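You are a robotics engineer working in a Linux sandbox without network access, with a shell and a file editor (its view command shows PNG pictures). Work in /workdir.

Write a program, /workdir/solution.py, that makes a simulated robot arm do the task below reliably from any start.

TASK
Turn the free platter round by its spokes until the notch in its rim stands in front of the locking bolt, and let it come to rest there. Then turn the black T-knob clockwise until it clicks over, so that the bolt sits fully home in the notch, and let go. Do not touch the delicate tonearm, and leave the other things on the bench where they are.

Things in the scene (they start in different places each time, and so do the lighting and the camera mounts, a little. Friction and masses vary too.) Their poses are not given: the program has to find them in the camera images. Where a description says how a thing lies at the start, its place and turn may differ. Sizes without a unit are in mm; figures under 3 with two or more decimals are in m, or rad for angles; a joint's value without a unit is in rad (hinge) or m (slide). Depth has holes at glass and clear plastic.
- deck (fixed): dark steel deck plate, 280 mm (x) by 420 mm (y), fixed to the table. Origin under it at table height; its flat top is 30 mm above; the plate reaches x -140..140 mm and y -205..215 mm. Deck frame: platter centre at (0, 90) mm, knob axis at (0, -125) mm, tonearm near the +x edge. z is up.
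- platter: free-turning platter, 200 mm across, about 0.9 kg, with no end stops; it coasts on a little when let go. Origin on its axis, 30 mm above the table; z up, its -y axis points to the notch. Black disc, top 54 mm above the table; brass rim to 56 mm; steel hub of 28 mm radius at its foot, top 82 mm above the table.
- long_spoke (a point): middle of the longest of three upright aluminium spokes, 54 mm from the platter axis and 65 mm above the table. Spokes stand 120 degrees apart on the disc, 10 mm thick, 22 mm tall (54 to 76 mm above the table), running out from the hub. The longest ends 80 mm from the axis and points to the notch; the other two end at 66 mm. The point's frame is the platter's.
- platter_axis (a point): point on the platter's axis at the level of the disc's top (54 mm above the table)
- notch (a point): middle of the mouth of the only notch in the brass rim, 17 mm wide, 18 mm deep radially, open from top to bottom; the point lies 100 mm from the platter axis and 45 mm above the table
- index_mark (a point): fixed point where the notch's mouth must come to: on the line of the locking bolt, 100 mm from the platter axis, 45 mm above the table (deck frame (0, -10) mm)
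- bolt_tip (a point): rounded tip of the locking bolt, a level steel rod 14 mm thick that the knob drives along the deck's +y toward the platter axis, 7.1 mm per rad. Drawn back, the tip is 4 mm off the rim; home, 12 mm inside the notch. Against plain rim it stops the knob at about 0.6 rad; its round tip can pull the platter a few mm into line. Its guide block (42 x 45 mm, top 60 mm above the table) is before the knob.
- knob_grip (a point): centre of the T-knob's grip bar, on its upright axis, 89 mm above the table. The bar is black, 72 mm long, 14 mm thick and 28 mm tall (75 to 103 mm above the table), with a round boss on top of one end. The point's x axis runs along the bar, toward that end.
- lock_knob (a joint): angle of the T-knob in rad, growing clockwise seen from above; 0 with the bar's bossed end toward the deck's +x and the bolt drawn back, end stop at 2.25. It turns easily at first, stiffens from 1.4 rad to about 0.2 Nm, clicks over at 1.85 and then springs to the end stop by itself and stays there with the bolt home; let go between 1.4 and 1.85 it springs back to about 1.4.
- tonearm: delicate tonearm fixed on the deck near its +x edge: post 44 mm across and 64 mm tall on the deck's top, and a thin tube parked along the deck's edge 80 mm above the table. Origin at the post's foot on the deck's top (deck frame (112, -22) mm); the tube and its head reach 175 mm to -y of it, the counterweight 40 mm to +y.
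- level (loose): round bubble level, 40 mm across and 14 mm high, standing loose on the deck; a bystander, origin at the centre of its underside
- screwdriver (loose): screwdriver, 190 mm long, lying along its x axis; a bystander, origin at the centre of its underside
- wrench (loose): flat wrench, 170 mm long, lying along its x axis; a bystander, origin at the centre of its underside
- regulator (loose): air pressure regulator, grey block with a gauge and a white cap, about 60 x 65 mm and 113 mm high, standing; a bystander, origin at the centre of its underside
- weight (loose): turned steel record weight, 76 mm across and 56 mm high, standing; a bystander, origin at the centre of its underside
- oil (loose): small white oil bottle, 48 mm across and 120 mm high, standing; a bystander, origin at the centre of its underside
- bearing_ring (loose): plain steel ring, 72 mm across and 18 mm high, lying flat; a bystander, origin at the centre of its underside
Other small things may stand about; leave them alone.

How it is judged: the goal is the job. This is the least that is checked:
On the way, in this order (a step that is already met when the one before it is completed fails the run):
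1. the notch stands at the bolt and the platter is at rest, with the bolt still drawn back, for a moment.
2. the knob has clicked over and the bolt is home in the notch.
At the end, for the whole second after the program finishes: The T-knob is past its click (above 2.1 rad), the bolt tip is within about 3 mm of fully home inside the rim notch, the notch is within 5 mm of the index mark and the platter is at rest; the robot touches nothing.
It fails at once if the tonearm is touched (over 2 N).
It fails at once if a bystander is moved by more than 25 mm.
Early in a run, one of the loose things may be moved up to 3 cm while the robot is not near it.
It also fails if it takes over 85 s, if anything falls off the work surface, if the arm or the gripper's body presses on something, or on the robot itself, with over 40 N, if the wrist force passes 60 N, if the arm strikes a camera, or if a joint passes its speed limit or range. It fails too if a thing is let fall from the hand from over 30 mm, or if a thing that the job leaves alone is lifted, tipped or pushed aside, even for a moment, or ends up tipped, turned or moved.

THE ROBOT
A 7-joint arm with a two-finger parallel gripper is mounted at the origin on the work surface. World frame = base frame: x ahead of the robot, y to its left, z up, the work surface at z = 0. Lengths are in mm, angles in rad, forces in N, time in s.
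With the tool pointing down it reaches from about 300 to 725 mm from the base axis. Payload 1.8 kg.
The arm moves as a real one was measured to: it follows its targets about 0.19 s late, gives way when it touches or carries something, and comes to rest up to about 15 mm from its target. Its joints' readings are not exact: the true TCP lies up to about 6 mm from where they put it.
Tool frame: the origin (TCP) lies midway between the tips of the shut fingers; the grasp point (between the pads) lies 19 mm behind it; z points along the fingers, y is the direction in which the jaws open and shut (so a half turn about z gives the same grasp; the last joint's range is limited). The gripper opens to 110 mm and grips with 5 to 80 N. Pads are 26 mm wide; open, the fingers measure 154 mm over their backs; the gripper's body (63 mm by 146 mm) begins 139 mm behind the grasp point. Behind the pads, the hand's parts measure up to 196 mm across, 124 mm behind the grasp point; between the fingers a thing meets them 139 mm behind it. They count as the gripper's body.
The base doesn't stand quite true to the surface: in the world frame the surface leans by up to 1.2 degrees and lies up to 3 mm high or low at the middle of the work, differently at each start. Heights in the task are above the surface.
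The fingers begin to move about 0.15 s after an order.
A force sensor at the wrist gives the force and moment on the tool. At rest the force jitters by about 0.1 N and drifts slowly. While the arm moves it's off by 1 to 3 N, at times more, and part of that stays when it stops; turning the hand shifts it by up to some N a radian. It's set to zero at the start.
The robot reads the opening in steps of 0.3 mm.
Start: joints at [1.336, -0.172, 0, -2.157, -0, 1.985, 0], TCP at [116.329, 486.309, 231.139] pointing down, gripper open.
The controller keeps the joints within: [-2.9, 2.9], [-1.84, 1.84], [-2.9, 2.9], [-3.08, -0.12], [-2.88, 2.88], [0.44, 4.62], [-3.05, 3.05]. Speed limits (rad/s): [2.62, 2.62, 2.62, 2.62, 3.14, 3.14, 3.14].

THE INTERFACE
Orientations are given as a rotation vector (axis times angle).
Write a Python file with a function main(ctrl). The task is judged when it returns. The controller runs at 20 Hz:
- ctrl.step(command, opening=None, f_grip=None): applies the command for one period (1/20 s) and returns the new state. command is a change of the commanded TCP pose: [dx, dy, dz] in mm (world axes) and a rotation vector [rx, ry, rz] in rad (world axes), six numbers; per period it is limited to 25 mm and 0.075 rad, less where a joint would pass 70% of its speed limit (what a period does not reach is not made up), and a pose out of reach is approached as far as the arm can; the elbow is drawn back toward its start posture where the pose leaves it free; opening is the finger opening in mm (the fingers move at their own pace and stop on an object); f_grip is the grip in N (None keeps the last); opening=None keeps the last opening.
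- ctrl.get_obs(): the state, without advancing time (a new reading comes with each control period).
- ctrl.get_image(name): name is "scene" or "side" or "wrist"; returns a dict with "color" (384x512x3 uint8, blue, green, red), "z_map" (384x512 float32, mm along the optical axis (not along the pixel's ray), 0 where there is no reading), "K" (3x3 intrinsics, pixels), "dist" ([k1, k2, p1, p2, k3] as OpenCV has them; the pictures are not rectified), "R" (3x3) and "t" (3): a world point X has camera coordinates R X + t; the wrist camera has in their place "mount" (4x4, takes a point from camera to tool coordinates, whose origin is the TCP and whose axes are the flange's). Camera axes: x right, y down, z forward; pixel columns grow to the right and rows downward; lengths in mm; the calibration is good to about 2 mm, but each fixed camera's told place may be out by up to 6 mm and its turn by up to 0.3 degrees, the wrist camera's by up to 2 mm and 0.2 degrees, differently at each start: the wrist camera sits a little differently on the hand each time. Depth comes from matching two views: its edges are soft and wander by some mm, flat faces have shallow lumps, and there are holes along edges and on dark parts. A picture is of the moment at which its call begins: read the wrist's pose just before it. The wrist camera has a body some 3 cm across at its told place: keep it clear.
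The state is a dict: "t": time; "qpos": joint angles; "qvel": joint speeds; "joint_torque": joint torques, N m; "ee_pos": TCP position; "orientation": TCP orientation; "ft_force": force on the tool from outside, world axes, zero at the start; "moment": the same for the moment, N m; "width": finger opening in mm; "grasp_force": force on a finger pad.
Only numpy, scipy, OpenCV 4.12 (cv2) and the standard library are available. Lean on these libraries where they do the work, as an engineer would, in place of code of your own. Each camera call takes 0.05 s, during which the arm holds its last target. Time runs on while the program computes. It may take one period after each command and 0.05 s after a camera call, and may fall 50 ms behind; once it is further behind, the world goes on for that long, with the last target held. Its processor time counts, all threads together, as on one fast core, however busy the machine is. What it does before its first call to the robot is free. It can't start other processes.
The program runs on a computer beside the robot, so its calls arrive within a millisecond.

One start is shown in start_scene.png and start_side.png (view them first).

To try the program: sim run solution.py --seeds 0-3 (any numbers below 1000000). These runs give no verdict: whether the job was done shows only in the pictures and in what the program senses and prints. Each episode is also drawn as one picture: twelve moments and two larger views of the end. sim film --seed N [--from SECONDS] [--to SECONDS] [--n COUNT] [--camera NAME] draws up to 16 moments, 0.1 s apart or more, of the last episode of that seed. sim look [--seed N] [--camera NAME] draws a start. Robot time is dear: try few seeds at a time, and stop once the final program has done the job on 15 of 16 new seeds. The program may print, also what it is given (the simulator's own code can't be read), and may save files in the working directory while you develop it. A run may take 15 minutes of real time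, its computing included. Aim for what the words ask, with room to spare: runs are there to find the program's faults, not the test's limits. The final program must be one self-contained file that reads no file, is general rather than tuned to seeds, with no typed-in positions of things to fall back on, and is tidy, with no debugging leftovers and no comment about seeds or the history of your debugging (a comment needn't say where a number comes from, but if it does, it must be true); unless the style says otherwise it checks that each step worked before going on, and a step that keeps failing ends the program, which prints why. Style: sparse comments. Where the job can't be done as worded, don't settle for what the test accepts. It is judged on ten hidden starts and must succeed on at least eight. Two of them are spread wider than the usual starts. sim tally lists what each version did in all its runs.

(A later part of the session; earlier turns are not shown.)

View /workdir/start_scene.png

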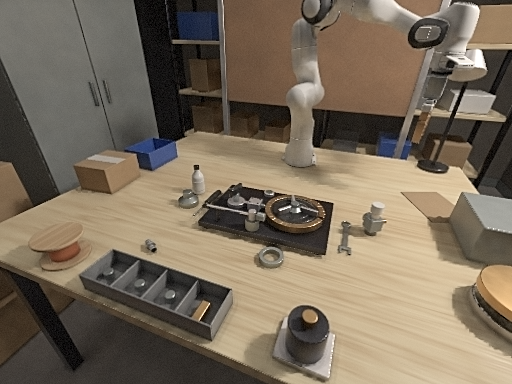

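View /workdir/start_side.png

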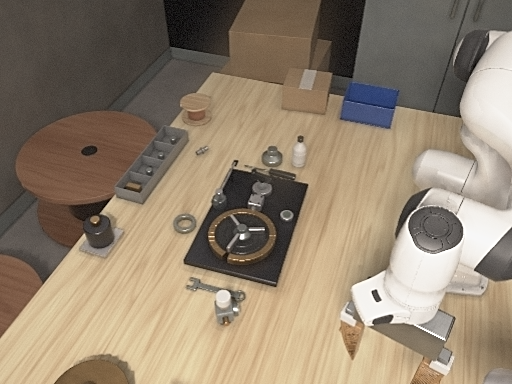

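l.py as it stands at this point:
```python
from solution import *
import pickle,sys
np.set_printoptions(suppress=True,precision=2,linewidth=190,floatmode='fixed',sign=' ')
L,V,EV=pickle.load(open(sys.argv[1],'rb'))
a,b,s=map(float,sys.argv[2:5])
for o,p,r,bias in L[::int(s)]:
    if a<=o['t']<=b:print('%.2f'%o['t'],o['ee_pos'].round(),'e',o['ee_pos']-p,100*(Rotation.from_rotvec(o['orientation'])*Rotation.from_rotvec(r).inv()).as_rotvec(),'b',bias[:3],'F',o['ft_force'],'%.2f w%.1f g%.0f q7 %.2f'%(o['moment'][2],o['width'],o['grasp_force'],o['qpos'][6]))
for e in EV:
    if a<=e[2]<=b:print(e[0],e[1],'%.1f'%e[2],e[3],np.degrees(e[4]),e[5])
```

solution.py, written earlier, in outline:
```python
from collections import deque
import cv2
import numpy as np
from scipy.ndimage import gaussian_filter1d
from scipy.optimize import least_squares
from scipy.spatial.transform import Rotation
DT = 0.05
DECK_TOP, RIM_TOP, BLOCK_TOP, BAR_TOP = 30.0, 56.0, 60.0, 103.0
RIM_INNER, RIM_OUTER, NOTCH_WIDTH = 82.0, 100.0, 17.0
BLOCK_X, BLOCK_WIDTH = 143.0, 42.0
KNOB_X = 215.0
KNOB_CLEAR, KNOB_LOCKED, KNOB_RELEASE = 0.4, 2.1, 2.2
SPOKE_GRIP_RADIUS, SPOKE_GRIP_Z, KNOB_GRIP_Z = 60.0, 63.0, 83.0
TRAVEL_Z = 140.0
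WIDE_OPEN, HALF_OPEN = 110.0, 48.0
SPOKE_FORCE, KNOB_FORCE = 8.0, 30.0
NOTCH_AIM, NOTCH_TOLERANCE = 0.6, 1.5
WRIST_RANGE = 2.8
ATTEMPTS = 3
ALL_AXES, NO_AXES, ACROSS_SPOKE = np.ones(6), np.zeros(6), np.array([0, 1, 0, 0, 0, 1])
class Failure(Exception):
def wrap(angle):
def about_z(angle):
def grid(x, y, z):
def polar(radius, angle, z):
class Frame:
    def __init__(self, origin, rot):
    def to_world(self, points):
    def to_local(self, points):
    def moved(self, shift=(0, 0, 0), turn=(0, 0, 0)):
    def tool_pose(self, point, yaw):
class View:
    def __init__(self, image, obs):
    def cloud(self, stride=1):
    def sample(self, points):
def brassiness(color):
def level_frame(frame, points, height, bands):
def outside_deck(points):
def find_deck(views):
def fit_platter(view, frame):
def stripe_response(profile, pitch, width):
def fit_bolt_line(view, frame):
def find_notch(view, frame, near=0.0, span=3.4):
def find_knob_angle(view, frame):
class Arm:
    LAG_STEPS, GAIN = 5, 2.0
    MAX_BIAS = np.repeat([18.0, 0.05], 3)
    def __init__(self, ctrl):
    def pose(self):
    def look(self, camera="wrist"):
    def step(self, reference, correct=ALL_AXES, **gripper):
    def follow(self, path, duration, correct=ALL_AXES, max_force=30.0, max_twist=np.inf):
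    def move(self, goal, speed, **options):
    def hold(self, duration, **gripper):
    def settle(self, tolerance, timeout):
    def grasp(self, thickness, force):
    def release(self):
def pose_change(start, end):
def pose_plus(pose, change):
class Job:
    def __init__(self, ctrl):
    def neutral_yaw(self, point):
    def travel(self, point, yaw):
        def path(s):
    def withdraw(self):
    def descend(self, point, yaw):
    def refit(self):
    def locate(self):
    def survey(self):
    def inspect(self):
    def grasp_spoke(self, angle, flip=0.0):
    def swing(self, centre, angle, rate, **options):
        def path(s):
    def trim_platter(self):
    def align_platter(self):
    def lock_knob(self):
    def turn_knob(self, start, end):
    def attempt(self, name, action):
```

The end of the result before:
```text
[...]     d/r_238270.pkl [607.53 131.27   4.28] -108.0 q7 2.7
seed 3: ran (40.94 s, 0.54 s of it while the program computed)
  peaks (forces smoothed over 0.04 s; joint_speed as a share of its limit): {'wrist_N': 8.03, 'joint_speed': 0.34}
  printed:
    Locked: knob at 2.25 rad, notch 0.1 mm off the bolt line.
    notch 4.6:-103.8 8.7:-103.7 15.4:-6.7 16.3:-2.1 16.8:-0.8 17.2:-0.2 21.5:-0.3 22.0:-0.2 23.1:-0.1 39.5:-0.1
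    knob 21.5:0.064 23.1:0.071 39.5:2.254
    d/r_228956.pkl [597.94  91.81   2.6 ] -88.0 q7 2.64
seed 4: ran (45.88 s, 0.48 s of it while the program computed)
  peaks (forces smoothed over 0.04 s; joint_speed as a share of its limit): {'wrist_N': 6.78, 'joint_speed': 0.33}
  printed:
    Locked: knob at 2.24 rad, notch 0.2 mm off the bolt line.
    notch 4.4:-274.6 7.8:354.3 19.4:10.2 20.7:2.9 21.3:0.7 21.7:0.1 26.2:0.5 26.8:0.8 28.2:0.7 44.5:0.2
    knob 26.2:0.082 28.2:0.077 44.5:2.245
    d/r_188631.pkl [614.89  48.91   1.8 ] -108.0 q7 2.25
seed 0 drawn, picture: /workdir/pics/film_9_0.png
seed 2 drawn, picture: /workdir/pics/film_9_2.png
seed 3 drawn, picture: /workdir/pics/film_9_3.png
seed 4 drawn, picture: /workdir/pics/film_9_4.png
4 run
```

```bash
cd /workdir; python3 l.py d/r_238270.pkl 10 48 8 | grep -v ^fi; cat > ends.py <<'E'
import cv2,sys,numpy as np
I=[]
for f in sys.argv[1:]:
    i=cv2.imread(f);e=cv2.resize(i[675:],(900,338));cv2.putText(e,f[5:],(5,330),0,.6,(0,0,255),2);I.append(e)
if len(I)%2:I.append(I[0]*0)
cv2.imwrite('m.png',np.vstack([np.hstack(I[k:k+2]) for k in range(0,len(I),2)]))
E
python3 ends.py pics/film_9_*
```

View /workdir/m.png

```text
10.29 [ 548.00  143.00  109.00] e [-0.31 -1.20 10.83] [-0.42 -0.13  0.58] b [ 3.57 -0.56 -2.66] F [-0.23  0.92 -0.17] 0.01 w47.9 g0 q7 -2.70
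10.69 [ 549.00  143.00   88.00] e [-0.08 -1.45  9.37] [-0.63 -0.13  0.73] b [ 3.17  0.75 -2.61] F [ 0.16  2.32  0.21] 0.01 w47.9 g0 q7 -2.70
11.09 [ 550.00  144.00   71.00] e [ 0.11 -1.44  4.11] [-0.75 -0.08  0.83] b [ 2.72  2.37 -2.91] F [-0.76  1.57  0.22] 0.01 w47.9 g0 q7 -2.70
11.49 [ 550.00  144.00   67.00] e [ 0.46 -1.16  0.20] [-0.72 -0.07  0.86] b [ 2.19  4.06 -3.15] F [-0.76  1.33  0.22] 0.01 w47.9 g0 q7 -2.70
11.89 [ 550.00  145.00   66.00] e [ 0.48 -0.72 -0.04] [-0.55 -0.13  0.76] b [ 1.28  5.50 -3.44] F [-0.49  1.24  0.25] 0.02 w47.9 g0 q7 -2.70
12.29 [ 550.00  145.00   66.00] e [ 0.08 -0.15 -0.37] [-0.33 -0.06  0.58] b [ 1.28  5.50 -3.44] F [-0.36  1.40  0.05] 0.01 w24.2 g0 q7 -2.70
12.69 [ 550.00  145.00   66.00] e [ 0.12  0.00 -0.35] [-0.28 -0.07  0.55] b [ 1.28  5.50 -3.44] F [-0.29  1.33  0.42] 0.01 w10.2 g0 q7 -2.70
13.09 [ 550.00  145.00   66.00] e [ 0.13  0.06 -0.37] [-0.25 -0.08  0.53] b [ 1.28  5.50 -3.44] F [-0.51  1.40  0.47] 0.01 w9.1 g8 q7 -2.70
13.49 [ 550.00  145.00   66.00] e [ 0.04 -0.46 -0.36] [-0.25 -0.09  1.20] b [ 1.26  5.40 -3.44] F [-0.40  1.37  0.31] 0.02 w9.1 g8 q7 -2.69
13.89 [ 550.00  147.00   66.00] e [-0.32 -1.79 -0.34] [-0.19 -0.24  2.65] b [ 1.27  5.44 -3.44] F [-0.07  1.74 -0.26] 0.04 w9.1 g8 q7 -2.66
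14.29 [ 551.00  150.00   66.00] e [-0.95 -3.34 -0.39] [-0.03 -0.62  4.27] b [ 1.51  6.16 -3.43] F [ 0.63  2.16 -0.75] 0.07 w9.1 g8 q7 -2.60
14.69 [ 553.00  155.00   66.00] e [-1.68 -4.20 -0.38] [ 0.12 -1.19  5.87] b [ 2.15  7.57 -3.40] F [ 1.25  1.30  0.10] 0.06 w9.1 g8 q7 -2.49
15.09 [ 557.00  163.00   66.00] e [-2.00 -3.66 -0.37] [ 0.22 -1.63  7.31] b [ 2.38  7.99 -3.40] F [-0.49  1.07  0.51] 0.00 w9.1 g8 q7 -2.35
15.49 [ 562.00  171.00   66.00] e [-2.84 -3.86 -0.37] [ 0.32 -2.20  8.80] b [ 1.88  7.39 -3.41] F [-0.56  0.48  1.47] -0.01 w9.1 g8 q7 -2.19
15.89 [ 570.00  179.00   67.00] e [-3.68 -3.62 -0.37] [ 0.55 -2.96 10.09] b [ 0.97  6.61 -3.43] F [-0.12  0.38  1.73] -0.04 w9.1 g8 q7 -2.00
16.29 [ 580.00  185.00   67.00] e [-5.57 -3.60 -0.42] [ 0.60 -3.21 11.36] b [-0.03  6.03 -3.45] F [ 0.25  0.12  0.90] -0.01 w9.1 g8 q7 -1.79
16.69 [ 593.00  190.00   67.00] e [-7.19 -2.80 -0.45] [ 0.57 -3.20 12.41] b [-0.25  5.96 -3.45] F [-0.80 -0.18  0.29] -0.01 w9.1 g8 q7 -1.56
17.09 [ 607.00  192.00   67.00] e [-8.35 -1.39 -0.53] [ 0.52 -3.03 13.20] b [-0.01  5.95 -3.45] F [-0.26  0.18  0.87] -0.01 w9.1 g8 q7 -1.32
17.49 [ 623.00  189.00   67.00] e [-8.82  0.43 -0.61] [ 0.48 -2.79 13.80] b [ 0.16  5.92 -3.45] F [-0.58 -1.38  0.36] -0.02 w9.1 g8 q7 -1.07
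17.89 [ 637.00  183.00   67.00] e [-8.71  2.38 -0.72] [ 0.45 -2.54 14.22] b [-0.03  6.04 -3.45] F [-1.43 -1.62  0.77] -0.02 w9.1 g8 q7 -0.82
18.29 [ 650.00  172.00   67.00] e [-8.09  4.50 -0.82] [ 0.26 -2.35 14.52] b [-0.43  6.48 -3.45] F [-1.40 -0.99  1.18] -0.01 w9.1 g8 q7 -0.56
18.69 [ 659.00  159.00   67.00] e [-6.80  6.57 -0.89] [-0.10 -2.24 14.65] b [-0.71  7.05 -3.45] F [-1.34 -2.15  2.06] 0.01 w9.1 g8 q7 -0.30
19.09 [ 664.00  144.00   67.00] e [-4.74  7.99 -0.97] [-0.29 -2.16 14.44] b [-0.80  7.61 -3.44] F [-2.66 -2.43  0.15] 0.03 w9.1 g8 q7 -0.05
19.49 [ 665.00  128.00   67.00] e [-2.20  8.76 -1.04] [-0.37 -1.53 14.00] b [-0.70  8.39 -3.43] F [-4.19 -2.13  1.29] 0.08 w9.1 g8 q7 0.21
19.89 [ 662.00  114.00   66.00] e [ 0.96  9.76 -1.29] [-0.53 -0.33 13.60] b [-0.87  8.14 -3.44] F [-8.01 -0.96  4.91] 0.17 w9.3 g8 q7 0.45
20.29 [ 655.00  100.00   66.00] e [ 2.26  7.42 -1.28] [-0.57  0.65 12.47] b [-1.28  7.54 -3.45] F [-4.22 -1.67  3.03] 0.11 w9.1 g8 q7 0.69
20.69 [ 646.00   89.00   66.00] e [ 3.79  6.00 -1.31] [-0.34  1.12 11.24] b [-0.49  8.19 -3.43] F [-3.28 -0.69  2.42] 0.14 w9.1 g8 q7 0.92
21.09 [ 636.00   82.00   65.00] e [ 4.80  4.55 -1.32] [ 0.16  1.10  9.95] b [-0.25  8.33 -3.43] F [-3.85 -1.53  3.64] 0.16 w9.3 g8 q7 1.13
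21.49 [ 625.00   78.00   65.00] e [ 4.81  2.98 -1.33] [ 0.69  1.04  8.42] b [-0.27  8.32 -3.43] F [-3.73 -2.38  3.31] 0.16 w9.3 g8 q7 1.32
21.89 [ 615.00   75.00   65.00] e [ 4.01  1.74 -1.31] [ 1.13  1.08  6.88] b [-0.00  8.34 -3.42] F [-3.40 -3.06  4.34] 0.16 w9.1 g8 q7 1.48
22.29 [ 607.00   75.00   65.00] e [ 3.15  1.00 -1.27] [ 1.19  1.15  5.59] b [ 0.62  8.32 -3.42] F [-4.16 -2.23  3.88] 0.14 w9.1 g8 q7 1.63
22.69 [ 601.00   75.00   65.00] e [ 2.18  0.67 -1.24] [ 1.23  1.26  4.09] b [ 1.30  8.22 -3.41] F [-4.01 -2.02  3.66] 0.12 w9.1 g8 q7 1.74
23.09 [ 596.00   76.00   65.00] e [ 1.17  0.67 -1.21] [ 1.28  1.39  2.43] b [ 2.01  8.07 -3.40] F [-4.21 -1.89  3.84] 0.12 w9.1 g8 q7 1.82
23.49 [ 594.00   76.00   65.00] e [ 0.20  0.84 -1.20] [ 1.32  1.51  0.72] b [ 2.71  7.89 -3.39] F [-4.38 -2.11  4.04] 0.13 w9.1 g8 q7 1.87
23.94 [ 594.00   76.00   65.00] e [-0.12  0.92 -1.23] [ 1.36  1.59  0.12] b [ 2.79  7.87 -3.39] F [-4.45 -2.09  4.02] 0.14 w9.1 g8 q7 1.88
24.34 [ 593.00   76.00   65.00] e [ 0.94  0.70 -1.21] [ 1.36  1.60  1.84] b [ 2.79  7.87 -3.39] F [-4.60 -2.12  4.06] 0.13 w9.1 g8 q7 1.90
24.74 [ 590.00   77.00   65.00] e [ 0.65  0.81 -1.19] [ 1.36  1.61  1.47] b [ 2.79  7.87 -3.39] F [-4.39 -1.95  3.63] 0.12 w9.1 g8 q7 1.95
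25.14 [ 589.00   78.00   65.00] e [-0.35  1.13 -1.19] [ 1.39  1.62 -0.05] b [ 2.79  7.87 -3.39] F [-4.07 -1.62  3.76] 0.12 w9.1 g8 q7 1.97
25.59 [ 588.00   78.00   65.00] e [-0.06  1.08 -1.18] [ 1.40  1.65  0.41] b [ 2.79  7.87 -3.39] F [-4.43 -1.77  4.01] 0.12 w9.1 g8 q7 1.99
26.04 [ 588.00   78.00   65.00] e [-0.35  1.21 -1.18] [ 1.42  1.64  0.02] b [ 2.79  7.87 -3.39] F [-4.21 -1.71  3.82] 0.11 w9.1 g8 q7 2.00
26.49 [ 588.00   78.00   65.00] e [-0.46  1.27 -1.18] [ 1.42  1.64 -0.17] b [ 2.79  7.87 -3.39] F [-4.28 -1.95  3.78] 0.12 w9.1 g8 q7 2.01
26.89 [ 588.00   78.00   65.00] e [ 0.02 -0.26  0.00] [ 0.28  0.04 -0.16] b [ 0.15  0.31 -0.10] F [-3.84  0.21  3.37] 0.11 w9.1 g8 q7 2.01
27.29 [ 587.00   78.00   65.00] e [-0.08  0.38 -0.04] [ 0.52  0.08 -0.16] b [ 0.15  0.31 -0.10] F [-2.13  0.84  0.09] 0.00 w25.1 g0 q7 2.01
27.69 [ 587.00   79.00   65.00] e [-0.14  0.85 -1.02] [ 0.69  0.10 -0.16] b [ 0.21  0.01 -0.08] F [-2.05  0.86  0.37] -0.00 w47.9 g0 q7 2.01
28.09 [ 589.00   79.00   68.00] e [  1.57   0.73 -18.30] [ 0.61 -0.49  0.09] b [ 0.23 -1.27  1.45] F [-2.31  1.07 -0.33] -0.01 w47.9 g0 q7 2.01
28.49 [ 590.00   79.00  102.00] e [  2.93   0.45 -17.33] [ 0.50 -0.98  0.79] b [-3.27 -2.27  5.80] F [-1.88  2.07  0.05] -0.00 w47.9 g0 q7 2.01
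28.89 [ 587.00   78.00  135.00] e [-0.22 -0.05 -5.24] [ 0.32 -0.53  0.56] b [-5.00 -2.52  3.98] F [-2.07  1.49  0.03] -0.01 w47.9 g0 q7 2.02
29.29 [ 587.00   77.00  140.00] e [ 1.97  7.08 -4.74] [ 0.28  0.02 -0.10] b [-4.19 -2.44  3.84] F [-2.26  1.09  0.01] -0.00 w93.4 g0 q7 2.02
29.69 [ 585.00   56.00  152.00] e [12.03 17.72 -7.54] [ 0.10  0.76 -2.50] b [-5.46 -2.28  5.87] F [-1.95  1.87  0.29] -0.01 w110.1 g0 q7 2.02
30.09 [ 572.00   26.00  168.00] e [ 4.59  2.55  1.28] [-0.03  0.19 -1.33] b [-11.40  -3.05   3.40] F [-2.08 -0.04 -0.30] -0.00 w110.1 g0 q7 1.96
30.49 [ 562.00   23.00  167.00] e [-5.30 -0.25 -0.14] [-0.03  0.95 -0.18] b [-10.74  -2.72   1.57] F [-2.30  0.73  0.10] 0.00 w110.1 g0 q7 1.94
30.94 [ 561.00   23.00  166.00] e [-5.56 -0.25 -0.39] [-0.03  1.01 -0.01] b [-10.74  -2.72   1.57] F [-2.05  0.97  0.13] -0.00 w110.1 g0 q7 1.94
31.39 [ 561.00   24.00  166.00] e [-5.57  0.25 -0.39] [-0.01  1.00  0.08] b [-9.43 -2.78  1.72] F [-1.95  1.04  0.00] -0.00 w110.1 g0 q7 1.94
31.79 [ 561.00   23.00  166.00] e [-5.33  0.20 -0.41] [ 0.07  0.96  0.22] b [-4.19 -2.84  2.34] F [-1.97  0.96  0.04] -0.00 w110.1 g0 q7 1.94
32.19 [ 561.00   22.00  166.00] e [-5.23 -0.10 -0.42] [ 0.04  0.94  0.29] b [ 0.87 -2.41  2.98] F [-1.99  1.26 -0.10] -0.00 w110.1 g0 q7 1.94
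32.59 [ 564.00   22.00  168.00] e [-2.80  0.05  0.72] [ 0.05  0.30  0.33] b [ 3.79 -2.36  3.28] F [-2.42  0.83  0.26] -0.00 w110.1 g0 q7 1.94
33.04 [ 565.00   22.00  168.00] e [-0.73  3.18  2.17] [-0.01  0.09 -4.38] b [ 5.80 -2.27  2.17] F [-2.24  1.24  0.43] -0.01 w110.1 g0 q7 1.93
33.44 [ 565.00   12.00  168.00] e [ 5.44  8.70  6.30] [  0.06  -0.16 -12.90] b [ 6.26 -2.23 -0.37] F [-1.70  1.30  0.81] -0.02 w110.1 g0 q7 1.77
33.84 [560.00  -8.00 157.00] e [  8.35  12.00   1.85] [  0.09   0.20 -17.93] b [ 2.62 -1.48 -2.86] F [-3.17  0.81 -0.08] -0.01 w110.1 g0 q7 1.45
34.24 [551.00 -33.00 147.00] e [ 7.85 12.17 -0.98] [  0.08   0.58 -17.90] b [-1.49 -1.85  1.05] F [-0.79 -0.30  0.11] -0.01 w110.1 g0 q7 1.05
34.64 [540.00 -56.00 147.00] e [ 3.20  8.10  3.55] [  0.03   0.07 -12.89] b [-3.95 -1.41  2.78] F [-2.16 -0.28 -0.13] -0.02 w110.1 g0 q7 0.68
35.04 [534.00 -68.00 142.00] e [-0.13  3.37  1.26] [-0.13 -0.10 -4.15] b [-3.08 -1.83  1.01] F [-2.28 -0.49 -0.50] -0.02 w110.1 g0 q7 0.45
35.49 [533.00 -72.00 141.00] e [-0.86  0.10  0.35] [-0.20 -0.15  0.38] b [-2.73 -2.15  0.83] F [-1.64 -0.44  0.05] -0.02 w110.1 g0 q7 0.39
35.89 [533.00 -72.00 141.00] e [-0.89 -0.45  1.47] [-0.20 -0.15  0.44] b [-2.24 -2.00  0.62] F [-1.52 -0.33 -0.05] -0.01 w48.8 g0 q7 0.39
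36.29 [532.00 -72.00 138.00] e [-1.10 -0.19 10.38] [-0.22 -0.48  0.40] b [-0.93 -0.99 -0.71] F [-2.13 -0.13  0.12] -0.02 w47.9 g0 q7 0.39
36.69 [531.00 -73.00 119.00] e [-1.21  0.19 12.24] [-0.29 -0.41  0.38] b [ 1.32 -0.88 -3.80] F [-2.39 -0.23  0.53] -0.02 w47.9 g0 q7 0.39
37.09 [532.00 -74.00  96.00] e [ 0.60 -0.68  6.51] [-0.37  0.13  0.23] b [ 2.28 -0.09 -3.68] F [-1.07 -0.37  0.11] -0.02 w47.9 g0 q7 0.39
37.49 [532.00 -74.00  85.00] e [ 0.40 -0.53  1.56] [-0.38  0.25  0.24] b [ 1.48  1.06 -2.70] F [-1.75 -0.44 -0.09] -0.02 w47.9 g0 q7 0.39
37.89 [532.00 -74.00  84.00] e [ 0.09 -0.50  0.47] [-0.36  0.15  0.22] b [ 1.33  1.37 -3.06] F [-1.81 -0.53  0.41] -0.02 w35.0 g0 q7 0.39
38.29 [532.00 -74.00  84.00] e [ 0.46 -0.08  0.53] [-0.34  0.06  0.29] b [ 1.33  1.37 -3.06] F [-1.82  1.19 -0.70] -0.00 w19.3 g1 q7 0.39
38.69 [533.00 -71.00  84.00] e [ 1.87  2.38  0.55] [-0.32 -0.26  0.73] b [ 1.33  1.37 -3.06] F [-1.32  0.79  0.34] 0.01 w12.0 g30 q7 0.39
39.09 [533.00 -71.00  84.00] e [ 1.87  2.36  0.55] [-0.31 -0.26  1.19] b [ 1.33  1.37 -3.06] F [-1.18  0.93  0.42] 0.01 w12.0 g30 q7 0.39
39.49 [533.00 -71.00  84.00] e [ 1.86  2.33  0.54] [-0.36 -0.28  5.82] b [ 1.33  1.37 -3.06] F [-1.13  1.49  0.39] 0.02 w12.0 g30 q7 0.40
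39.89 [533.00 -71.00  84.00] e [ 1.88  2.34  0.55] [-0.40 -0.29  9.07] b [ 1.33  1.37 -3.06] F [-1.11  1.83  0.14] 0.03 w12.0 g30 q7 0.49
40.29 [533.00 -71.00  84.00] e [ 1.89  2.38  0.56] [-0.42 -0.30 11.70] b [ 1.33  1.37 -3.06] F [-1.12  2.09 -0.18] 0.03 w12.0 g30 q7 0.64
40.69 [533.00 -71.00  84.00] e [ 1.91  2.43  0.56] [-0.42 -0.31 13.74] b [ 1.33  1.37 -3.06] F [-0.94  2.47 -0.19] 0.03 w12.0 g30 q7 0.84
41.09 [534.00 -71.00  84.00] e [ 1.97  2.48  0.56] [-0.41 -0.33 15.03] b [ 1.33  1.37 -3.06] F [-0.97  2.52 -0.98] 0.04 w12.0 g30 q7 1.07
41.49 [534.00 -71.00  84.00] e [ 2.04  2.46  0.56] [-0.29 -0.38 15.44] b [ 1.33  1.37 -3.06] F [-0.80  2.71 -0.88] 0.04 w12.0 g30 q7 1.32
41.89 [534.00 -71.00  84.00] e [ 2.09  2.47  0.55] [-0.23 -0.41 15.02] b [ 1.33  1.37 -3.06] F [-1.08  3.16 -0.38] 0.08 w12.0 g30 q7 1.58
42.29 [534.00 -71.00  84.00] e [ 2.08  2.54  0.54] [-0.26 -0.40 14.58] b [ 1.33  1.37 -3.06] F [-1.16  3.06  1.18] 0.27 w12.0 g30 q7 1.81
42.69 [534.00 -71.00  84.00] e [ 2.07  2.47  0.55] [-0.23 -0.40 12.26] b [ 1.33  1.37 -3.06] F [-1.51  2.88  1.02] 0.10 w12.0 g30 q7 2.03
43.09 [534.00 -71.00  84.00] e [ 2.07  2.41  0.55] [-0.09 -0.40  8.81] b [ 1.33  1.37 -3.06] F [-0.71  3.22  0.74] -0.09 w12.0 g30 q7 2.21
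43.49 [534.00 -71.00  84.00] e [ 2.15  2.38  0.56] [-0.04 -0.42  5.44] b [ 1.33  1.37 -3.06] F [ 0.04  3.37  0.27] -0.14 w12.0 g30 q7 2.32
43.89 [534.00 -71.00  84.00] e [ 2.17  2.38  0.55] [-0.01 -0.42  2.40] b [ 1.33  1.37 -3.06] F [-0.01  3.06  0.09] -0.14 w12.0 g30 q7 2.37
44.29 [534.00 -71.00  84.00] e [ 0.02 -0.01  0.01] [-0.00 -0.00 -0.05] b [-0.30 -0.37 -1.30] F [ 0.07  2.90 -0.17] -0.15 w12.0 g30 q7 2.38
44.69 [534.00 -71.00  84.00] e [ 0.02  0.02  0.01] [-0.00 -0.00 -0.04] b [-0.04 -0.05 -0.17] F [ 0.17  2.52 -0.24] -0.12 w12.3 g22 q7 2.38
45.09 [534.00 -71.00  84.00] e [ 0.01 -0.06  0.00] [ 0.00 -0.00 -0.06] b [-0.04 -0.05 -0.17] F [-1.51  1.56  0.27] 0.01 w38.0 g0 q7 2.38
45.49 [534.00 -71.00  84.00] e [-0.03 -0.32 -4.15] [ 0.00 -0.00 -0.11] b [-0.03  0.10 -0.17] F [-1.57  1.59  0.01] 0.01 w47.9 g0 q7 2.38
45.89 [537.00 -72.00  93.00] e [  3.48  -0.37 -21.38] [-0.07 -1.04 -0.06] b [-0.92  0.74  2.80] F [-2.02  1.06 -0.73] 0.01 w47.9 g0 q7 2.38
46.29 [536.00 -70.00 130.00] e [ 2.09  0.72 -8.59] [ 0.24 -0.86  0.04] b [-4.35  0.48  6.31] F [-1.58  1.08 -0.18] 0.01 w47.9 g0 q7 2.38
46.69 [533.00 -70.00 142.00] e [-1.77 -3.23  0.37] [ 0.41 -0.65 -2.81] b [-5.32 -0.49  4.30] F [-1.63  1.40 -0.12] 0.01 w73.9 g0 q7 2.38
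47.09 [536.00 -54.00 146.00] e [ -9.04 -16.56  -3.56] [  0.64  -0.33 -11.93] b [-3.34 -2.32  3.01] F [-1.72  1.48 -0.62] 0.00 w110.1 g0 q7 2.30
47.49 [549.00 -17.00 158.00] e [ -8.25 -17.49  -2.28] [  0.64  -0.37 -12.91] b [ 0.04 -3.11  0.16] F [-2.65  1.61  0.86] 0.00 w110.1 g0 q7 2.13
47.89 [ 562.00   13.00  163.00] e [-1.61 -7.22 -2.97] [ 0.30  0.05 -5.20] b [ 1.31 -3.65 -0.86] F [-2.06  2.08  0.37] -0.01 w110.1 g0 q7 1.98
```

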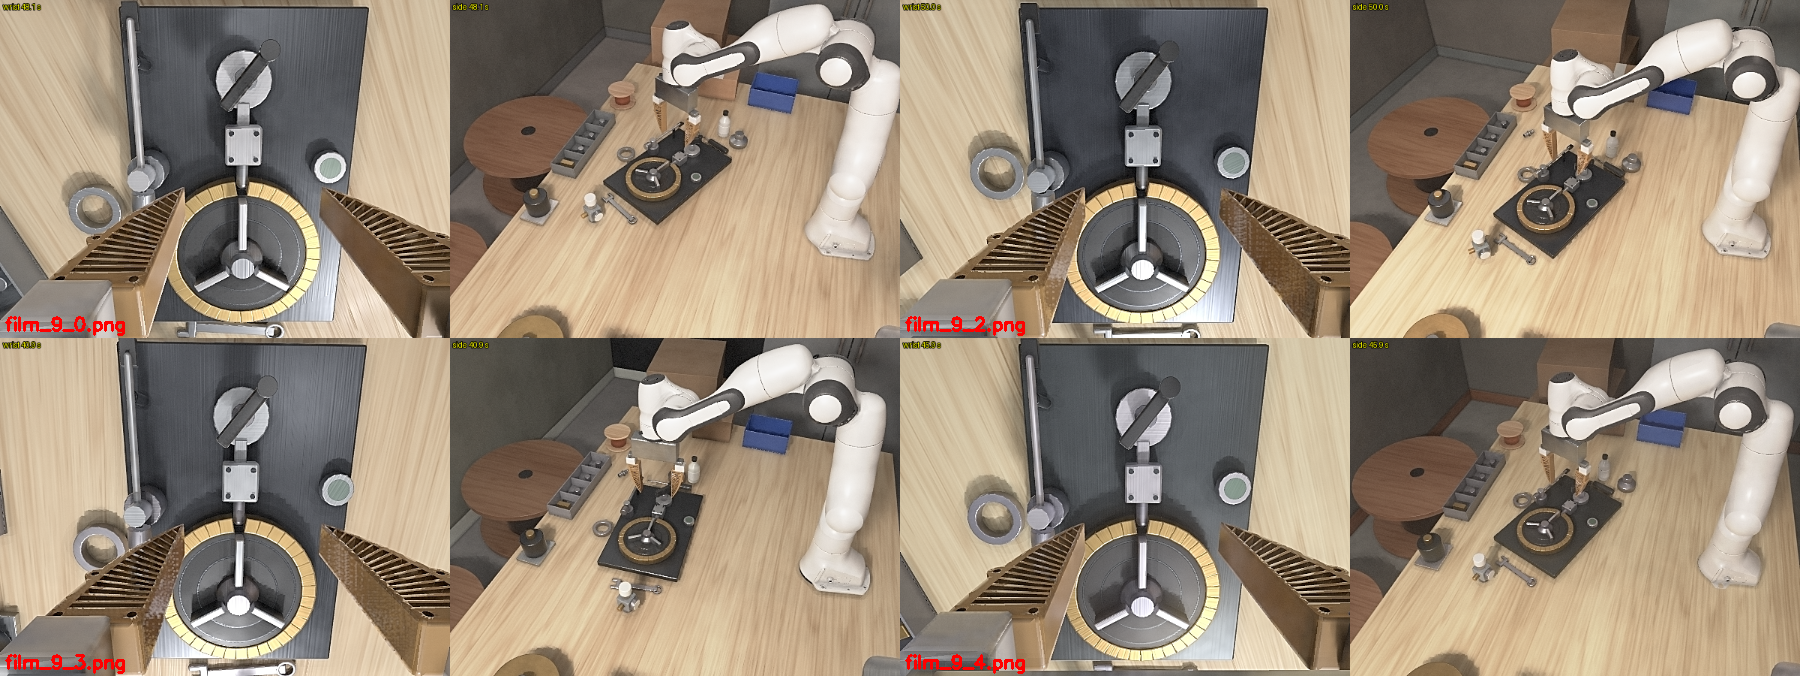

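```bash
cd /workdir; cat > t2.py <<'E'
from solution import *
import pickle,glob
rng=np.random.default_rng(0)
for name,fn in dict(dark=lambda c:c*.4+rng.normal(0,4,c.shape),bright=lambda c:c*1.5,warm=lambda c:c*[.75,1,1.15],cold=lambda c:c*[1.25,1,.85]).items():
  worst=0;fails=0;n=0
  for f in glob.glob('d/r_*'):
    L,V,EV=pickle.load(open(f,'rb'))
    bl={e[1] for e in EV if e[0]=='fit_bolt_line'}
    for e in EV:
        if e[0]!='find_notch':continue
        o,im,_=V[e[1]];im=dict(im,color=np.clip(fn(im['color'].astype(float)),0,255));v=View(im,o);n+=1
        first=e[1]==2
        F=Frame(e[3],Rotation.from_rotvec(e[4])).moved(rng.uniform(-1,1,3)*([16,16,12] if first else 4),(0,0,rng.uniform(-.07,.07)*first))
        try:
            F=fit_platter(v,F)
            if e[1] in bl:F=fit_bolt_line(v,F)
            d=abs(wrap((find_notch(v,F) if first else find_notch(v,F,e[5],.6))-e[5]))*100;worst=max(worst,d)
            if d>.8:print(name,f,e[1],d)
        except Failure as x:fails+=1;print(name,f,e[1],x)
  print(name,n,fails,worst)
for f in glob.glob('d/r_*'):
    L,V,EV=pickle.load(open(f,'rb'));F=find_deck([View(v[1],v[0]) for v in V[:2]]);print((F.origin-EV[0][3]).round(1))
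E
python3 t2.py
cat solution.py > inj.py; cat >> inj.py <<'E'
_trim=Job.trim_platter;N=[0,0]
def trim(s):
    N[0]+=1;_trim(s)
    if N[0]==1: s.swing((0,0,0),0.16,0.3,correct=NO_AXES)
Job.trim_platter=trim
_al=Job.align_platter
def al(s):
    N[1]+=1
    if N[1]>1:return _al(s)
    try:_al(s)
    except Failure as e:print('ignored',e)
    try:s.turn_knob(s.inspect()[1],2.2)
    except Failure as e:print('forced',e,s.arm.obs['t']);s.withdraw()
Job.align_platter=al
E
cat dbg.txt >> inj.py; sim run inj.py --seeds 3
```

```text
dark 50 0 0.7692307692309885
bright d/r_238270.pkl 2 1.538461538461533
bright d/r_238270.pkl 3 1.3186813186814916
bright d/r_238270.pkl 8 1.098901098900873
bright d/r_238270.pkl 9 32.52747252747263
bright d/r_238270.pkl 10 3.516483516483726
bright d/r_238270.pkl 12 32.41758241758252
bright d/r_187850.pkl 4 1.098901098900873
bright d/r_188631.pkl 2 1.2087912087912045
bright d/r_188631.pkl 8 2.0879120879123025
bright d/r_188631.pkl 9 2.197802197802412
bright d/r_188631.pkl 10 2.197802197802412
bright d/r_188631.pkl 12 1.978021978022193
bright d/r_215140.pkl 2 1.978021978021971
bright d/r_215140.pkl 3 1.3186813186814916
bright d/r_215140.pkl 4 31.208791208791318
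bright d/r_215140.pkl 5 31.09890109890121
bright d/r_215140.pkl 6 30.9890109890111
bright d/r_215140.pkl 7 36.263736263736355
bright d/r_215140.pkl 8 1.6483516483514205
bright d/r_215140.pkl 9 2.197802197802412
bright d/r_215140.pkl 10 2.0879120879118584
bright d/r_215140.pkl 12 31.208791208791318
bright d/r_228956.pkl 2 1.978021978021971
bright d/r_228956.pkl 8 3.076923076922844
bright d/r_228956.pkl 9 2.9670329670327344
bright d/r_228956.pkl 10 2.9670329670327344
bright d/r_228956.pkl 12 2.197802197802412
bright 50 0 36.263736263736355
warm 50 0 0.5494505494503255
cold d/r_238270.pkl 2 3.296703296703285
cold d/r_238270.pkl 3 2.967032967033134
cold d/r_238270.pkl 4 2.197802197801968
cold d/r_238270.pkl 5 1.098901098901317
cold d/r_238270.pkl 6 1.098901098901317
cold d/r_238270.pkl 7 0.879120879121098
cold d/r_238270.pkl 8 3.736263736263945
cold d/r_238270.pkl 9 3.4065934065936165
cold d/r_238270.pkl 10 3.4065934065936165
cold d/r_238270.pkl 12 3.296703296703507
cold d/r_187850.pkl 2 1.2087912087912045
cold d/r_187850.pkl 4 3.95604395604372
cold d/r_187850.pkl 5 1.2087912087909825
cold d/r_187850.pkl 6 1.2087912087909825
cold d/r_187850.pkl 7 1.2087912087909825
cold d/r_187850.pkl 8 1.098901098900873
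cold d/r_187850.pkl 9 1.538461538461311
cold d/r_187850.pkl 10 1.538461538461311
cold d/r_187850.pkl 11 1.538461538461311
cold d/r_187850.pkl 13 1.098901098900873
cold d/r_188631.pkl 2 1.6483516483516425
cold d/r_188631.pkl 3 2.63736263736285
cold d/r_188631.pkl 4 1.6483516483518645
cold d/r_188631.pkl 5 1.8681318681320835
cold d/r_188631.pkl 6 1.978021978022193
cold d/r_188631.pkl 7 1.978021978022193
cold d/r_188631.pkl 8 2.5274725274722964
cold d/r_188631.pkl 9 2.417582417582187
cold d/r_188631.pkl 10 2.637362637362406
cold d/r_188631.pkl 12 2.417582417582187
cold d/r_215140.pkl 2 3.516483516483504
cold d/r_215140.pkl 3 2.1978021978023676
cold d/r_215140.pkl 4 1.6483516483518645
cold d/r_215140.pkl 5 1.098901098901317
cold d/r_215140.pkl 6 1.098901098901317
cold d/r_215140.pkl 7 1.098901098901317
cold d/r_215140.pkl 8 2.637362637362406
cold d/r_215140.pkl 9 2.7472527472525154
cold d/r_215140.pkl 10 2.7472527472525154
cold d/r_215140.pkl 12 2.5274725274722964
cold d/r_228956.pkl 2 4.835164835164818
cold d/r_228956.pkl 4 1.538461538461311
cold d/r_228956.pkl 5 1.538461538461311
cold d/r_228956.pkl 6 1.75824175824153
cold d/r_228956.pkl 7 1.8681318681316395
cold d/r_228956.pkl 8 2.637362637362406
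cold d/r_228956.pkl 9 2.5274725274722964
cold d/r_228956.pkl 10 2.5274725274722964
cold d/r_228956.pkl 12 2.637362637362406
cold 50 0 4.835164835164818
[-2.3  6.5 -5.7]
[-7.4  1.9 -2.3]
[-9.7  4.9 -4.8]
[-10.6   4.1 -10.3]
[-4.   2.1  1.7]
seed 3: ran (81.38 s, 0.62 s of it while the program computed)
  peaks (forces smoothed over 0.04 s; joint_speed as a share of its limit): {'wrist_N': 7.85, 'joint_speed': 0.34}
  printed:
    ignored the notch rests 15.8 mm off the bolt
    forced the hand met resistance (1 N, 0.94 Nm) 33.5417
    Locked: knob at 2.25 rad, notch 0.1 mm off the bolt line.
    notch 4.6:-103.8 8.7:-103.7 15.4:-6.7 16.3:-2.1 16.8:-0.8 17.2:-0.2 22.8:15.8 23.4:15.8 24.5:15.5 37.9:15.5 50.9:15.2 55.7:10.5 57.0:3.4 57.6:1.3 58.1:0.3 62.3:-0.2 62.8:-0.1 63.9:-0.1 79.9:-0.1
    knob 22.8:0.060 24.5:0.058 37.9:0.592 62.3:0.198 63.9:0.199 79.9:2.251
    d/r_228956.pkl [597.94  91.81   2.6 ] -88.0 q7 2.64
seed 3 drawn, picture: /workdir/pics/film_10_3.png
1 run
```

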